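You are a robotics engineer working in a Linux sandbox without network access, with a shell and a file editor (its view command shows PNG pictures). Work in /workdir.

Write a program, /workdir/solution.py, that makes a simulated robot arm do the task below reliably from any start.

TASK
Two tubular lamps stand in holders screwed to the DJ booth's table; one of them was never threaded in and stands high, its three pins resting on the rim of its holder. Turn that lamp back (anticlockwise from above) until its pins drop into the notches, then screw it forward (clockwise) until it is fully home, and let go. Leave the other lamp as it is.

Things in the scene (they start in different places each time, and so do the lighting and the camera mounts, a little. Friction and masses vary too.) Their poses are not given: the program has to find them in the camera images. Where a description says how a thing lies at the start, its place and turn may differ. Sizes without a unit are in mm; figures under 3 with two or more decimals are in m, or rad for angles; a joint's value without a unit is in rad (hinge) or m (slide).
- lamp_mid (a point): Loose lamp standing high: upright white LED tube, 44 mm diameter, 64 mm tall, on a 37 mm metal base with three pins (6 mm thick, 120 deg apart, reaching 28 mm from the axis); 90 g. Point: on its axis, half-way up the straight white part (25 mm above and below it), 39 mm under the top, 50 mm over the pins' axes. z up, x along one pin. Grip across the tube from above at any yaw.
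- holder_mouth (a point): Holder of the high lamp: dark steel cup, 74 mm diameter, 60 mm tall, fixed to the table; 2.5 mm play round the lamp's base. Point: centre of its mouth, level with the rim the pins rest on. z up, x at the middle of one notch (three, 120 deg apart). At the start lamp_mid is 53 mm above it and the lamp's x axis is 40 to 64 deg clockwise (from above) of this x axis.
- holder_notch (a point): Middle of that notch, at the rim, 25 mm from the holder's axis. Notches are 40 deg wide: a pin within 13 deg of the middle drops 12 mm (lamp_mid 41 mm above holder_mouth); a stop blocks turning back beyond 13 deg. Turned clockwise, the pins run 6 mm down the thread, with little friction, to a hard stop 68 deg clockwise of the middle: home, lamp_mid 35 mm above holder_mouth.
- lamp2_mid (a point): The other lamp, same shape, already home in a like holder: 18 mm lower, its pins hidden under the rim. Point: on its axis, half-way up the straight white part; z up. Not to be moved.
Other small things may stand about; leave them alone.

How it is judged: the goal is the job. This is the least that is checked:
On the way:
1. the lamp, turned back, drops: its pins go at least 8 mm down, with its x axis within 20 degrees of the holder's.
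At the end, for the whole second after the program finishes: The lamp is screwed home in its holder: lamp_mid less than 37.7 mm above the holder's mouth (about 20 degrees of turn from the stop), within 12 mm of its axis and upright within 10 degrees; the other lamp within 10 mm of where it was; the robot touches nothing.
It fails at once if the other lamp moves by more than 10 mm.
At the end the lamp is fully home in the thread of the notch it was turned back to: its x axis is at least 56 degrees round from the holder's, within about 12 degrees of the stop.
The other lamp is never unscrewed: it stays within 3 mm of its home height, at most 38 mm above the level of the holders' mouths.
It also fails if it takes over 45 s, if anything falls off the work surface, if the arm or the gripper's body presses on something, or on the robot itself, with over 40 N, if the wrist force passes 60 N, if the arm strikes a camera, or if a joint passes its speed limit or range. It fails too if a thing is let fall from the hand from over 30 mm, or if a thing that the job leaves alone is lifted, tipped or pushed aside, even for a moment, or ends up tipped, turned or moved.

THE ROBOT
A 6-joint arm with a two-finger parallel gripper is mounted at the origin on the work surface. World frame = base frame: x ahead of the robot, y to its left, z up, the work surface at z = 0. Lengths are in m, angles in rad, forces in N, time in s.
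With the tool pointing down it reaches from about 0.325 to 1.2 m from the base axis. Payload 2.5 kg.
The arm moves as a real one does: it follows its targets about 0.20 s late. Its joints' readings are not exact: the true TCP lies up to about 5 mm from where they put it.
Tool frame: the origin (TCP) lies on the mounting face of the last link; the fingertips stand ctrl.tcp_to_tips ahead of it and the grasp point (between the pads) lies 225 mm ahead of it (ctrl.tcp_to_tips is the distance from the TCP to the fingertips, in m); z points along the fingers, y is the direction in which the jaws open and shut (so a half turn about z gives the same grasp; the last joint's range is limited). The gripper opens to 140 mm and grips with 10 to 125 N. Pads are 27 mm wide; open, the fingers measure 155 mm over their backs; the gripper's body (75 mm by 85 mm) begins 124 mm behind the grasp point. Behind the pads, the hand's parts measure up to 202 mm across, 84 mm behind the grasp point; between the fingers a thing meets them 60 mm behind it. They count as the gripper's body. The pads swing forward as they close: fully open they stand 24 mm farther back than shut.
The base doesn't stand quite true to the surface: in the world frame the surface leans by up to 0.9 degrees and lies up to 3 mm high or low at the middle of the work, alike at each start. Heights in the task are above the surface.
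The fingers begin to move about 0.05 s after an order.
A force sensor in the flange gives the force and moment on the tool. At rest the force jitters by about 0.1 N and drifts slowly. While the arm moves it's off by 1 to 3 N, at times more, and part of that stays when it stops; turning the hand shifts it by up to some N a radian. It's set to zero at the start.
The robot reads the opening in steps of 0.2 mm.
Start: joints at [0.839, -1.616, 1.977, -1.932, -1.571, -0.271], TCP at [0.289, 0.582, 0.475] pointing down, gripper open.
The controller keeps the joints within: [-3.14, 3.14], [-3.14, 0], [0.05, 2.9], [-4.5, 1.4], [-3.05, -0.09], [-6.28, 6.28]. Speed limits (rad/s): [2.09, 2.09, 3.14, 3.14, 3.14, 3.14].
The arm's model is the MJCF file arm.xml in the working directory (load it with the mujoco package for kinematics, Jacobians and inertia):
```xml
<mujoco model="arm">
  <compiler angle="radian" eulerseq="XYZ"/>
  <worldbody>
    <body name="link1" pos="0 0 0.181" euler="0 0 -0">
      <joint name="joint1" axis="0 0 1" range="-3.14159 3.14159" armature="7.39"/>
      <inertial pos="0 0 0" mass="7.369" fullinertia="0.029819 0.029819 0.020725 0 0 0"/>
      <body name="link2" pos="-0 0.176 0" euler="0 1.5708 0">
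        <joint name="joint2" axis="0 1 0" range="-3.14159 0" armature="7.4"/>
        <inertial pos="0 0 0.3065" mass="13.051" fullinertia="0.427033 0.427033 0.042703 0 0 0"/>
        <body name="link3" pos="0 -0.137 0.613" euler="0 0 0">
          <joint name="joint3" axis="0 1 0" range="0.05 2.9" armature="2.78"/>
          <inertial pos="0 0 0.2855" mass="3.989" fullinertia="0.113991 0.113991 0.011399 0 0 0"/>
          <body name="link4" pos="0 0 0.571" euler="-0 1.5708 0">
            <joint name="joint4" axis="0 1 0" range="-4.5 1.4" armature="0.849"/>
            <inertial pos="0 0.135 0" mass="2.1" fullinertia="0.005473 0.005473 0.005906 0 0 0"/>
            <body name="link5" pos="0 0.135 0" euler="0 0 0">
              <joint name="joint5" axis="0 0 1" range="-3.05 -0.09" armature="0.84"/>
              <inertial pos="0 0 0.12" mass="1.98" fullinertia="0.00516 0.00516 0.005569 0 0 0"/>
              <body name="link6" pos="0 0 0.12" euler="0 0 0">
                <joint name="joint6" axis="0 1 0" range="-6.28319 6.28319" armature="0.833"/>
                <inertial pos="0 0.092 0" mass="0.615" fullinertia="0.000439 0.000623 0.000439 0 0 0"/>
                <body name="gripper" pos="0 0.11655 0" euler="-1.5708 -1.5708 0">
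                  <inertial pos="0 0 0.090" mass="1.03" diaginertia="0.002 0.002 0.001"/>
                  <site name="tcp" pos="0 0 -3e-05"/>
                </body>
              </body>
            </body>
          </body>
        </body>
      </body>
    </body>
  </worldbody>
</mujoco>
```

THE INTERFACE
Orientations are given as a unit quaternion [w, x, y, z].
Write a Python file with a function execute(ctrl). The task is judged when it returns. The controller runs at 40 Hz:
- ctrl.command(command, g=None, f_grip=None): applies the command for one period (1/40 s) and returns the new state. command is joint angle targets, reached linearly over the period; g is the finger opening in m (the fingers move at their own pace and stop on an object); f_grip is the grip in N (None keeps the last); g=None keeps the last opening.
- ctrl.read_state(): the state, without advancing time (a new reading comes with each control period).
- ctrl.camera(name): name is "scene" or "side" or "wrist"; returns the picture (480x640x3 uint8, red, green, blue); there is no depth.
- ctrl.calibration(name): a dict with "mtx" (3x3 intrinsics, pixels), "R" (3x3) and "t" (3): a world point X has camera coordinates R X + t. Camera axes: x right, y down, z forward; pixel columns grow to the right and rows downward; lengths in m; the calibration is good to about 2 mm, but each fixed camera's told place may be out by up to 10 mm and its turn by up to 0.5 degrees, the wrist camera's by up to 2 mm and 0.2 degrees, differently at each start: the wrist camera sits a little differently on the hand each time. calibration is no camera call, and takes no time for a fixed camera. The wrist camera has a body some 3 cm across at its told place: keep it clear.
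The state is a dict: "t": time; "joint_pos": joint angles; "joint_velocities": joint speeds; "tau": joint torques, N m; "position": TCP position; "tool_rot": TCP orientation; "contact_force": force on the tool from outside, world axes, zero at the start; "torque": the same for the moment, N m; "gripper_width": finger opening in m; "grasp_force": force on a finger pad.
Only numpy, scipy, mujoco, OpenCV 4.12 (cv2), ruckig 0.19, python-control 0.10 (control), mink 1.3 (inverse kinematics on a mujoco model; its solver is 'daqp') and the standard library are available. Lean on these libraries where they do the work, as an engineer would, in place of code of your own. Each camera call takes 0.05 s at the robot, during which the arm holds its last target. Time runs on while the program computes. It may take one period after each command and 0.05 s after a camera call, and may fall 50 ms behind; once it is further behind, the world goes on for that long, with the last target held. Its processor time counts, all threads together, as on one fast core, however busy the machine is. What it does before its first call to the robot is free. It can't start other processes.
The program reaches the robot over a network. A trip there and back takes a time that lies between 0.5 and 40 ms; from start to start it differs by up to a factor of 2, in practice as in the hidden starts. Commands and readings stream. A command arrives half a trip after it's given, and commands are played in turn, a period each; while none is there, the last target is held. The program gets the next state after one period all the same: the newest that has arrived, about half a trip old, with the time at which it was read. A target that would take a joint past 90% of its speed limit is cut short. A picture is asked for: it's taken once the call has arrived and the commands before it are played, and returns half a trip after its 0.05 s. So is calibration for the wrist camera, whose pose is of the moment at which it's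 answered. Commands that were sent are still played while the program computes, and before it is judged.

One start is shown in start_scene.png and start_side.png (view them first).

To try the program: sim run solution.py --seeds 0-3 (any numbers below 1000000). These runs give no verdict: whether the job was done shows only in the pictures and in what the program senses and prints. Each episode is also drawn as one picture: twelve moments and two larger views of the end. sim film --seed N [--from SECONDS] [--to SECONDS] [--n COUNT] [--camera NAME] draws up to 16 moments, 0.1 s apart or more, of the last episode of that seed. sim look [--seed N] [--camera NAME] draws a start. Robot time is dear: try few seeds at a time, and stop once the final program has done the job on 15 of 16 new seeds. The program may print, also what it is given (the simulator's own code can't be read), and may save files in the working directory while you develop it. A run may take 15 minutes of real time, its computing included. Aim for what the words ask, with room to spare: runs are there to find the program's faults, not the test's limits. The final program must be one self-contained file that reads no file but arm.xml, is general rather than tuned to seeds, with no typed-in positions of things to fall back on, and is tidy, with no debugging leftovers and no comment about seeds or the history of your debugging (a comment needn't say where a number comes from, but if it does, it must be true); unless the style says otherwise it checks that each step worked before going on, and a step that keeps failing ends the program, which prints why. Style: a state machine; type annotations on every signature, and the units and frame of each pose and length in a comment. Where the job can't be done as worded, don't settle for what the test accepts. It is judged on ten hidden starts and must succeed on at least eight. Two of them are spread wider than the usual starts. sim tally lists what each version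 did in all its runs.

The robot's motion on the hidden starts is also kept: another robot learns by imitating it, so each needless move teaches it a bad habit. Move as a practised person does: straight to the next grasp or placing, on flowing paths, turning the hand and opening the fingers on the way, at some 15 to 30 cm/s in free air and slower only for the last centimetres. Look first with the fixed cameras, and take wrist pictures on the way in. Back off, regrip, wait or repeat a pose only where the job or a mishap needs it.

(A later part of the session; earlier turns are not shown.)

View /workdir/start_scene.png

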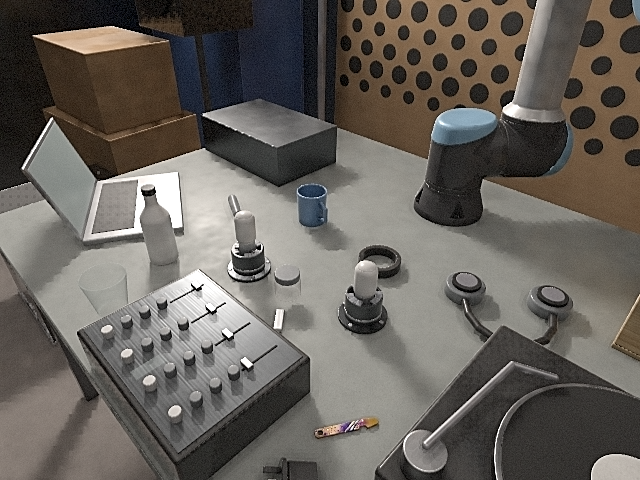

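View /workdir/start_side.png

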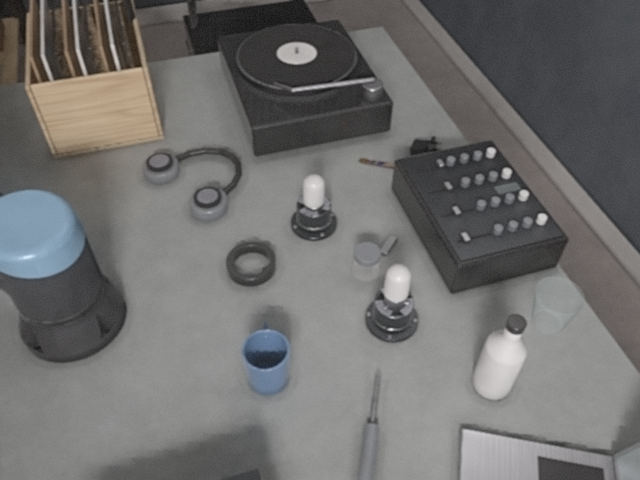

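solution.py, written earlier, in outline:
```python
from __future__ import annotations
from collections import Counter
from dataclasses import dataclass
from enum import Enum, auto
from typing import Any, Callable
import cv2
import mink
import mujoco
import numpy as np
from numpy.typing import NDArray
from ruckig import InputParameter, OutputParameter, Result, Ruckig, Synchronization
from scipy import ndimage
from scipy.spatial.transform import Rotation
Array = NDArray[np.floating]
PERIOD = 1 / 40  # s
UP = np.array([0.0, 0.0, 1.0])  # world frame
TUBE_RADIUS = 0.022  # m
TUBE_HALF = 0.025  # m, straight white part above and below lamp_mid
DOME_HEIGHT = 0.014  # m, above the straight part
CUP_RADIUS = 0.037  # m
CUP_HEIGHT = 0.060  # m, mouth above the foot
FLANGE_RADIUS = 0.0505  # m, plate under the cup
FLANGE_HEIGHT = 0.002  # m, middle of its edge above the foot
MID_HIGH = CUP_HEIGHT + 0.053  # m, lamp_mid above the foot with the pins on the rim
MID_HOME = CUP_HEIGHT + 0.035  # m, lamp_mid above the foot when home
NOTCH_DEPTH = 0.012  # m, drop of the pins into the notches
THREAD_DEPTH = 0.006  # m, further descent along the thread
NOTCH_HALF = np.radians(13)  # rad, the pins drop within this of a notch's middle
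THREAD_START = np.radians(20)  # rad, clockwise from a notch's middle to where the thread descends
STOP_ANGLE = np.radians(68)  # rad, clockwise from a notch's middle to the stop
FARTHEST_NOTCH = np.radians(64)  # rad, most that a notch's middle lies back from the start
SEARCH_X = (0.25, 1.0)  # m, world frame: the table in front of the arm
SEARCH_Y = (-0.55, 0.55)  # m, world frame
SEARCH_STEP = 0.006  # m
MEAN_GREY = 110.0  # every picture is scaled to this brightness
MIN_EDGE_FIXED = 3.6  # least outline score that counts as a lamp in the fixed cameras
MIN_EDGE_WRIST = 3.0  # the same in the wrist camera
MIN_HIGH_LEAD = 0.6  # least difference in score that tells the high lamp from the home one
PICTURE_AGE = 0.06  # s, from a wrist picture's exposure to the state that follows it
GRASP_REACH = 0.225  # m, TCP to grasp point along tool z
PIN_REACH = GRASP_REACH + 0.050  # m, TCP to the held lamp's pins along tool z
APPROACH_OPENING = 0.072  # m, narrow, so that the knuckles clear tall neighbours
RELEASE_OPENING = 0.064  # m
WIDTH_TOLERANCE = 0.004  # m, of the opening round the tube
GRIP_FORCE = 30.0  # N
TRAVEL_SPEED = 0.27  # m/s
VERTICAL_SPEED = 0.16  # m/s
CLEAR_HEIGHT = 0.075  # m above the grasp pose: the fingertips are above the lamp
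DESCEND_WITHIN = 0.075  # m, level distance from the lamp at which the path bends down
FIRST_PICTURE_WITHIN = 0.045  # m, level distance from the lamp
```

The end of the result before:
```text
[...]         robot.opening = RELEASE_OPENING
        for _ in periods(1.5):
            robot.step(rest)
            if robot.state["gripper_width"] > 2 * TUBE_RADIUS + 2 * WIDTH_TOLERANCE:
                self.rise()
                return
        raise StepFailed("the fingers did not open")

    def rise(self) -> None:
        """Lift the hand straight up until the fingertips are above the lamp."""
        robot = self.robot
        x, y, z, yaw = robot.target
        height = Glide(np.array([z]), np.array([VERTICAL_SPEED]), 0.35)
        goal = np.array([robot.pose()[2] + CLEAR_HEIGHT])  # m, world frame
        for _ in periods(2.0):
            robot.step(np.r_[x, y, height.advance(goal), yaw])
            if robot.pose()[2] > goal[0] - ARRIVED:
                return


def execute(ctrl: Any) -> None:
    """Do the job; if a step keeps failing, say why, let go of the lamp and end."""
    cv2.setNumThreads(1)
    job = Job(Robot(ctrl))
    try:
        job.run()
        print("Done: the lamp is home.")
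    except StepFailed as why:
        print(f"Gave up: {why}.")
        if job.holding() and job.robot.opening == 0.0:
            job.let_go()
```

```bash
cd /workdir; cat > dev/mc.py <<'E'
import sys; sys.path.insert(0,'.')
import solution as S,numpy as np
rng=np.random.default_rng(1); bad=0; worst=0
for k in range(3000):
    st=np.array([.289,.582,1.11]); g=np.r_[rng.uniform(.35,.7),rng.uniform(-.33,.33),0]; g[2]=st[2]+np.arctan2(g[1],g[0])-np.arctan2(st[1],st[0])
    w=abs(g-st)[:2]; v=.27*w.max()/np.linalg.norm(w); G=S.Glide(st,np.array([v,v,1.]),.55); n=None
    try:
        for i in range(260):
            p=G.advance(g)
            if n is None and np.linalg.norm((p-g)[:2])<rng.uniform(.005,.015): n=i; g=g+np.r_[rng.integers(-50,50,2)*.0003,0]
            if n and i==n+24: worst=max(worst,np.linalg.norm((p-g)[:2])); g=g+np.r_[rng.integers(-8,8,2)*.0003,0]
        assert G.arrived and np.allclose(p,g)
        T=S.Glide(np.array([g[2]]),np.array([S.SCREW_SPEED]),.25); y=g[2]; e=y-rng.uniform(1.0,1.2); i=0
        while y>e: y=T.advance(np.array([e]),-S.SEAT_SPEED)[0]; i+=1; assert i<100
    except Exception as ex: bad+=1; print(repr(ex)[:200])
print(bad,worst)
E
python dev/mc.py | tail -5; sim run solution.py --seeds 100-107
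```

```text
0 0.0002961497040853974
seed 100: ran (10.17 s, 0.2 s of it while the program computed)
  peaks (forces smoothed over 0.04 s; joint_speed as a share of its limit): {'wrist_N': 9.47, 'joint_speed': 0.3}
  printed:
    Seated 68 deg from the notch, 17.4 mm down, with 0.55 N m.
    Done: the lamp is home.
seed 101: ran (11.41 s, 0.16 s of it while the program computed)
  peaks (forces smoothed over 0.04 s; joint_speed as a share of its limit): {'wrist_N': 8.88, 'joint_speed': 0.3}
  printed:
    Seated 67 deg from the notch, 17.3 mm down, with 0.53 N m.
    Done: the lamp is home.
seed 102: ran (9.64 s, 0.17 s of it while the program computed)
  peaks (forces smoothed over 0.04 s; joint_speed as a share of its limit): {'wrist_N': 10.54, 'joint_speed': 0.3}
  printed:
    Seated 67 deg from the notch, 17.4 mm down, with 0.62 N m.
    Done: the lamp is home.
seed 103: ran (10.92 s, 0.18 s of it while the program computed)
  peaks (forces smoothed over 0.04 s; joint_speed as a share of its limit): {'wrist_N': 11.86, 'joint_speed': 0.32}
  printed:
    Seated 67 deg from the notch, 17.4 mm down, with 0.65 N m.
    Done: the lamp is home.
seed 104: ran (9.85 s, 0.12 s of it while the program computed)
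  peaks (forces smoothed over 0.04 s; joint_speed as a share of its limit): {'wrist_N': 11.5, 'joint_speed': 0.3}
  printed:
    Seated 67 deg from the notch, 17.4 mm down, with 0.52 N m.
    Done: the lamp is home.
seed 105: ran (10.42 s, 0.15 s of it while the program computed)
  peaks (forces smoothed over 0.04 s; joint_speed as a share of its limit): {'wrist_N': 12.06, 'joint_speed': 0.3}
  printed:
    Seated 69 deg from the notch, 17.0 mm down, with 0.52 N m.
    Done: the lamp is home.
seed 106: ran (10.69 s, 0.15 s of it while the program computed)
  peaks (forces smoothed over 0.04 s; joint_speed as a share of its limit): {'wrist_N': 9.36, 'joint_speed': 0.3}
  printed:
    Seated 67 deg from the notch, 17.3 mm down, with 0.61 N m.
    Done: the lamp is home.
seed 107: ran (10.7 s, 0.17 s of it while the program computed)
  peaks (forces smoothed over 0.04 s; joint_speed as a share of its limit): {'wrist_N': 10.11, 'joint_speed': 0.3}
  printed:
    Seated 68 deg from the notch, 17.4 mm down, with 0.54 N m.
    Done: the lamp is home.
seed 100 drawn, picture: /workdir/pics/film_38_100.png
seed 101 drawn, picture: /workdir/pics/film_38_101.png
seed 102 drawn, picture: /workdir/pics/film_38_102.png
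seed 103 drawn, picture: /workdir/pics/film_38_103.png
seed 104 drawn, picture: /workdir/pics/film_38_104.png
seed 105 drawn, picture: /workdir/pics/film_38_105.png
seed 106 drawn, picture: /workdir/pics/film_38_106.png
seed 107 drawn, picture: /workdir/pics/film_38_107.png
8 run
```

```bash
cd /workdir; sim run solution.py --seeds 108-115 | grep -v drawn; python - <<'E'
import cv2,glob,numpy as np
fs=sorted(glob.glob('pics/film_*_1[01][0-9].png'),key=lambda f:f[-7:]); print(len(fs))
T=[]
for f in fs:
    im=cv2.imread(f)[675:]; t=np.hstack([im[110:330,190:410],im[90:420,760:1090][::1].copy()[:, :]if 0 else cv2.resize(im[90:420,760:1090],(220,220))]); cv2.putText(t,f[-7:-4],(3,15),0,.5,(0,255,255)); T.append(t)
cv2.imwrite('pics/ends.png',np.vstack([np.hstack(T[i:i+4]) for i in range(0,16,4)]))
E
sim tally
```

View /workdir/pics/ends.png

View /workdir/pics/film_38_101.png

```text
seed 108: ran (9.68 s, 0.16 s of it while the program computed)
  peaks (forces smoothed over 0.04 s; joint_speed as a share of its limit): {'wrist_N': 10.34, 'joint_speed': 0.3}
  printed:
    Seated 68 deg from the notch, 17.4 mm down, with 0.68 N m.
    Done: the lamp is home.
seed 109: ran (11.2 s, 0.17 s of it while the program computed)
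  peaks (forces smoothed over 0.04 s; joint_speed as a share of its limit): {'wrist_N': 12.68, 'joint_speed': 0.3}
  printed:
    Seated 71 deg from the notch, 16.6 mm down, with 0.54 N m.
    Done: the lamp is home.
seed 110: ran (11.24 s, 0.17 s of it while the program computed)
  peaks (forces smoothed over 0.04 s; joint_speed as a share of its limit): {'wrist_N': 9.12, 'joint_speed': 0.3}
  printed:
    Seated 68 deg from the notch, 17.3 mm down, with 0.51 N m.
    Done: the lamp is home.
seed 111: ran (10.57 s, 0.19 s of it while the program computed)
  peaks (forces smoothed over 0.04 s; joint_speed as a share of its limit): {'wrist_N': 9.6, 'joint_speed': 0.3}
  printed:
    Seated 67 deg from the notch, 17.3 mm down, with 0.50 N m.
    Done: the lamp is home.
seed 112: ran (9.86 s, 0.16 s of it while the program computed)
  peaks (forces smoothed over 0.04 s; joint_speed as a share of its limit): {'wrist_N': 10.36, 'joint_speed': 0.3}
  printed:
    Seated 68 deg from the notch, 17.4 mm down, with 0.51 N m.
    Done: the lamp is home.
seed 113: ran (10.96 s, 0.14 s of it while the program computed)
  peaks (forces smoothed over 0.04 s; joint_speed as a share of its limit): {'wrist_N': 10.22, 'joint_speed': 0.3}
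  printed:
    Seated 70 deg from the notch, 17.2 mm down, with 0.60 N m.
    Done: the lamp is home.
seed 114: ran (11.15 s, 0.17 s of it while the program computed)
  peaks (forces smoothed over 0.04 s; joint_speed as a share of its limit): {'wrist_N': 9.68, 'joint_speed': 0.31}
  printed:
    Seated 67 deg from the notch, 17.4 mm down, with 0.60 N m.
    Done: the lamp is home.
seed 115: ran (11.02 s, 0.16 s of it while the program computed)
  peaks (forces smoothed over 0.04 s; joint_speed as a share of its limit): {'wrist_N': 9.76, 'joint_speed': 0.3}
  printed:
    Seated 68 deg from the notch, 17.4 mm down, with 0.63 N m.
    Done: the lamp is home.
8 run
16
version 1, dev/cap.py: 16 runs, on seeds 0-15; peak wrist force 0 N, highest fall 0 mm, largest shift of a thing to be left alone 0 mm
version 2, dev/exp1.py: 3 runs, on seeds 0-2; peak wrist force 3 N, highest fall 0 mm, largest shift of a thing to be left alone 0 mm
version 3, dev/exp2.py: 2 runs, on seeds 0-1; peak wrist force 18 N, highest fall 0 mm, largest shift of a thing to be left alone 0 mm
version 4, dev/logged.py: 3 runs, on seeds 2-4; peak wrist force 11 N, highest fall 0 mm, largest shift of a thing to be left alone 0 mm
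version 5, dev/logged.py: 3 runs, on seeds 5,12,14; peak wrist force 11 N, highest fall 0 mm, largest shift of a thing to be left alone 0 mm
version 6, dev/inj_x.py: 1 runs, on seeds 4; peak wrist force 14 N, highest fall 0 mm, largest shift of a thing to be left alone 0 mm
version 7, dev/inj_y.py: 1 runs, on seeds 4; peak wrist force 13 N, highest fall 0 mm, largest shift of a thing to be left alone 0 mm
version 8, dev/inj_f.py: 1 runs, on seeds 4; peak wrist force 22 N, highest fall 0 mm, largest shift of a thing to be left alone 0 mm
version 9, solution.py as it stands: 16 runs, on seeds 100-115; peak wrist force 13 N, highest fall 0 mm, largest shift of a thing to be left alone 0 mm
```

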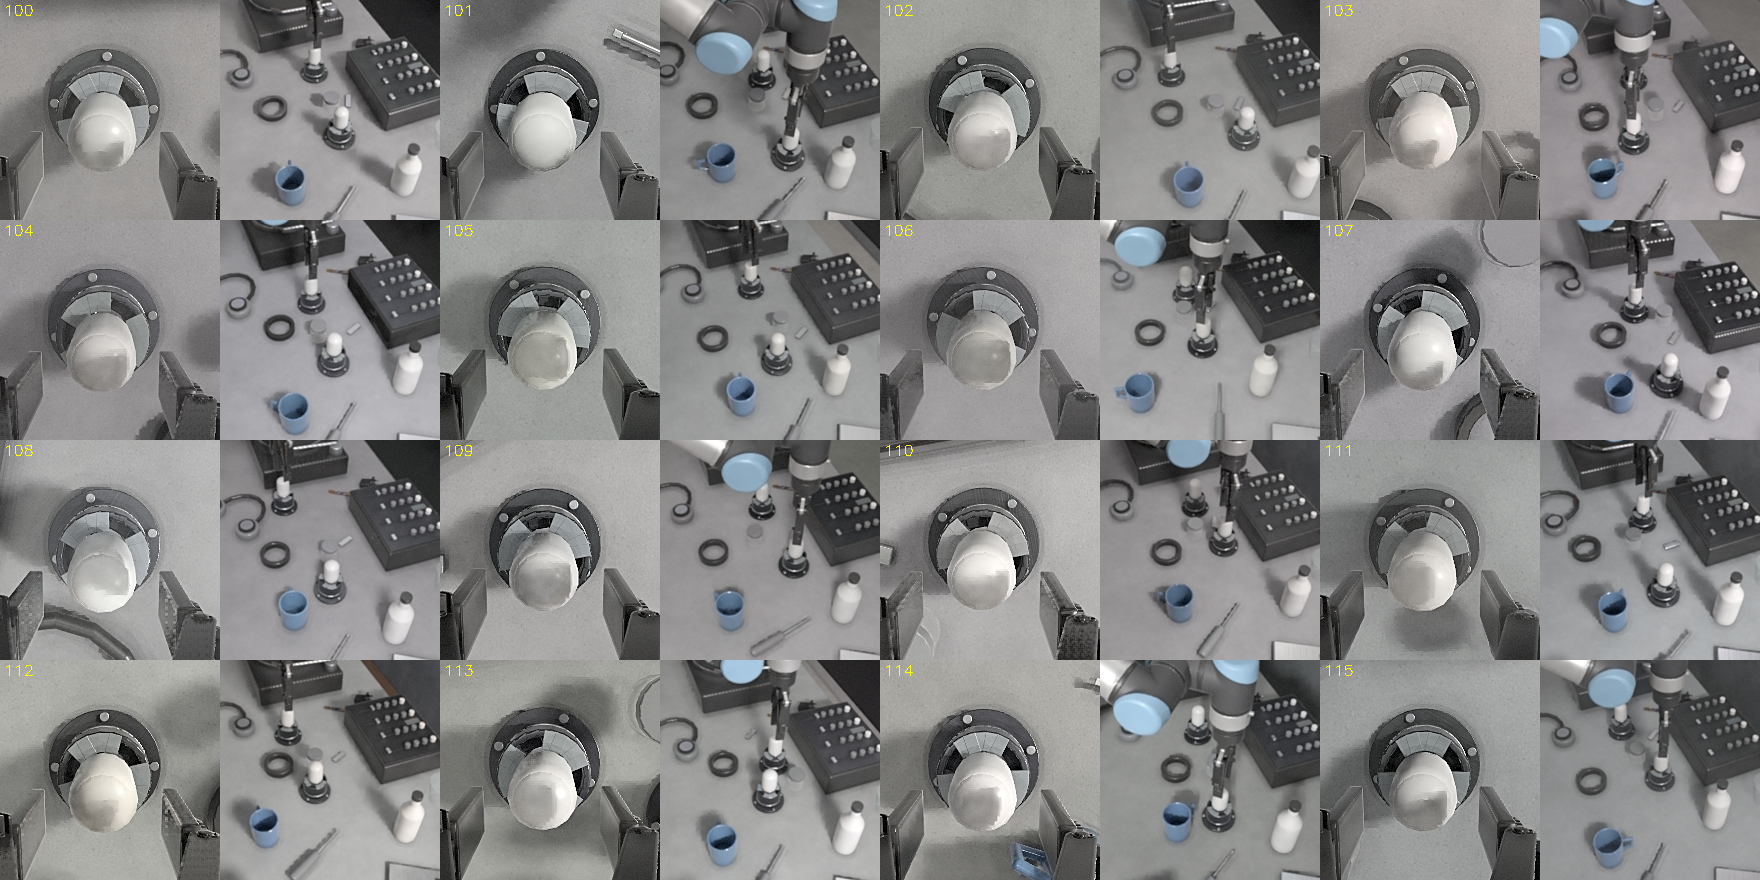

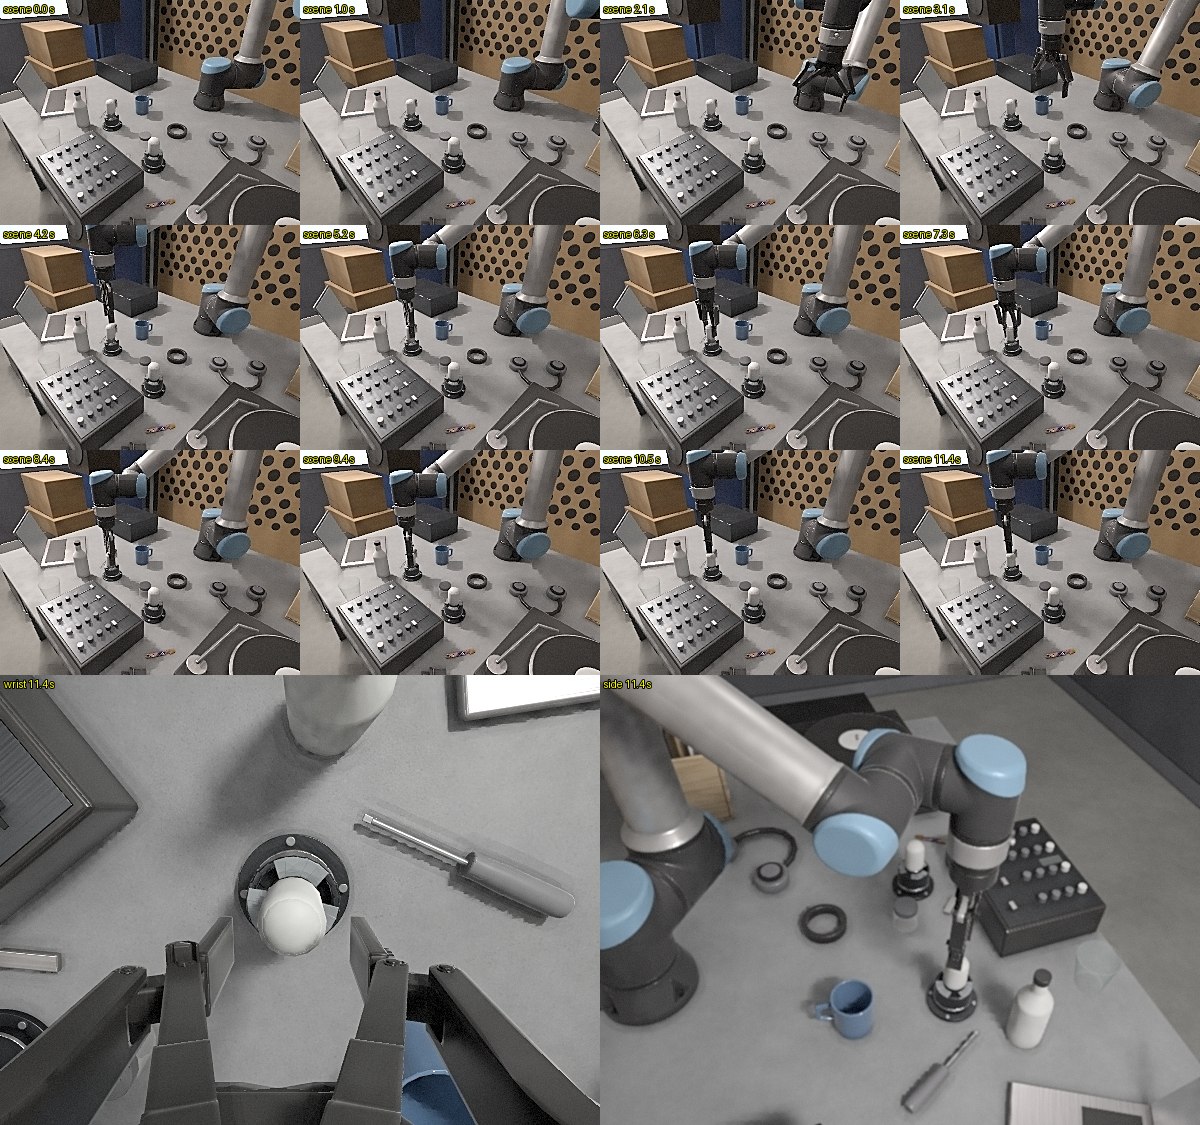

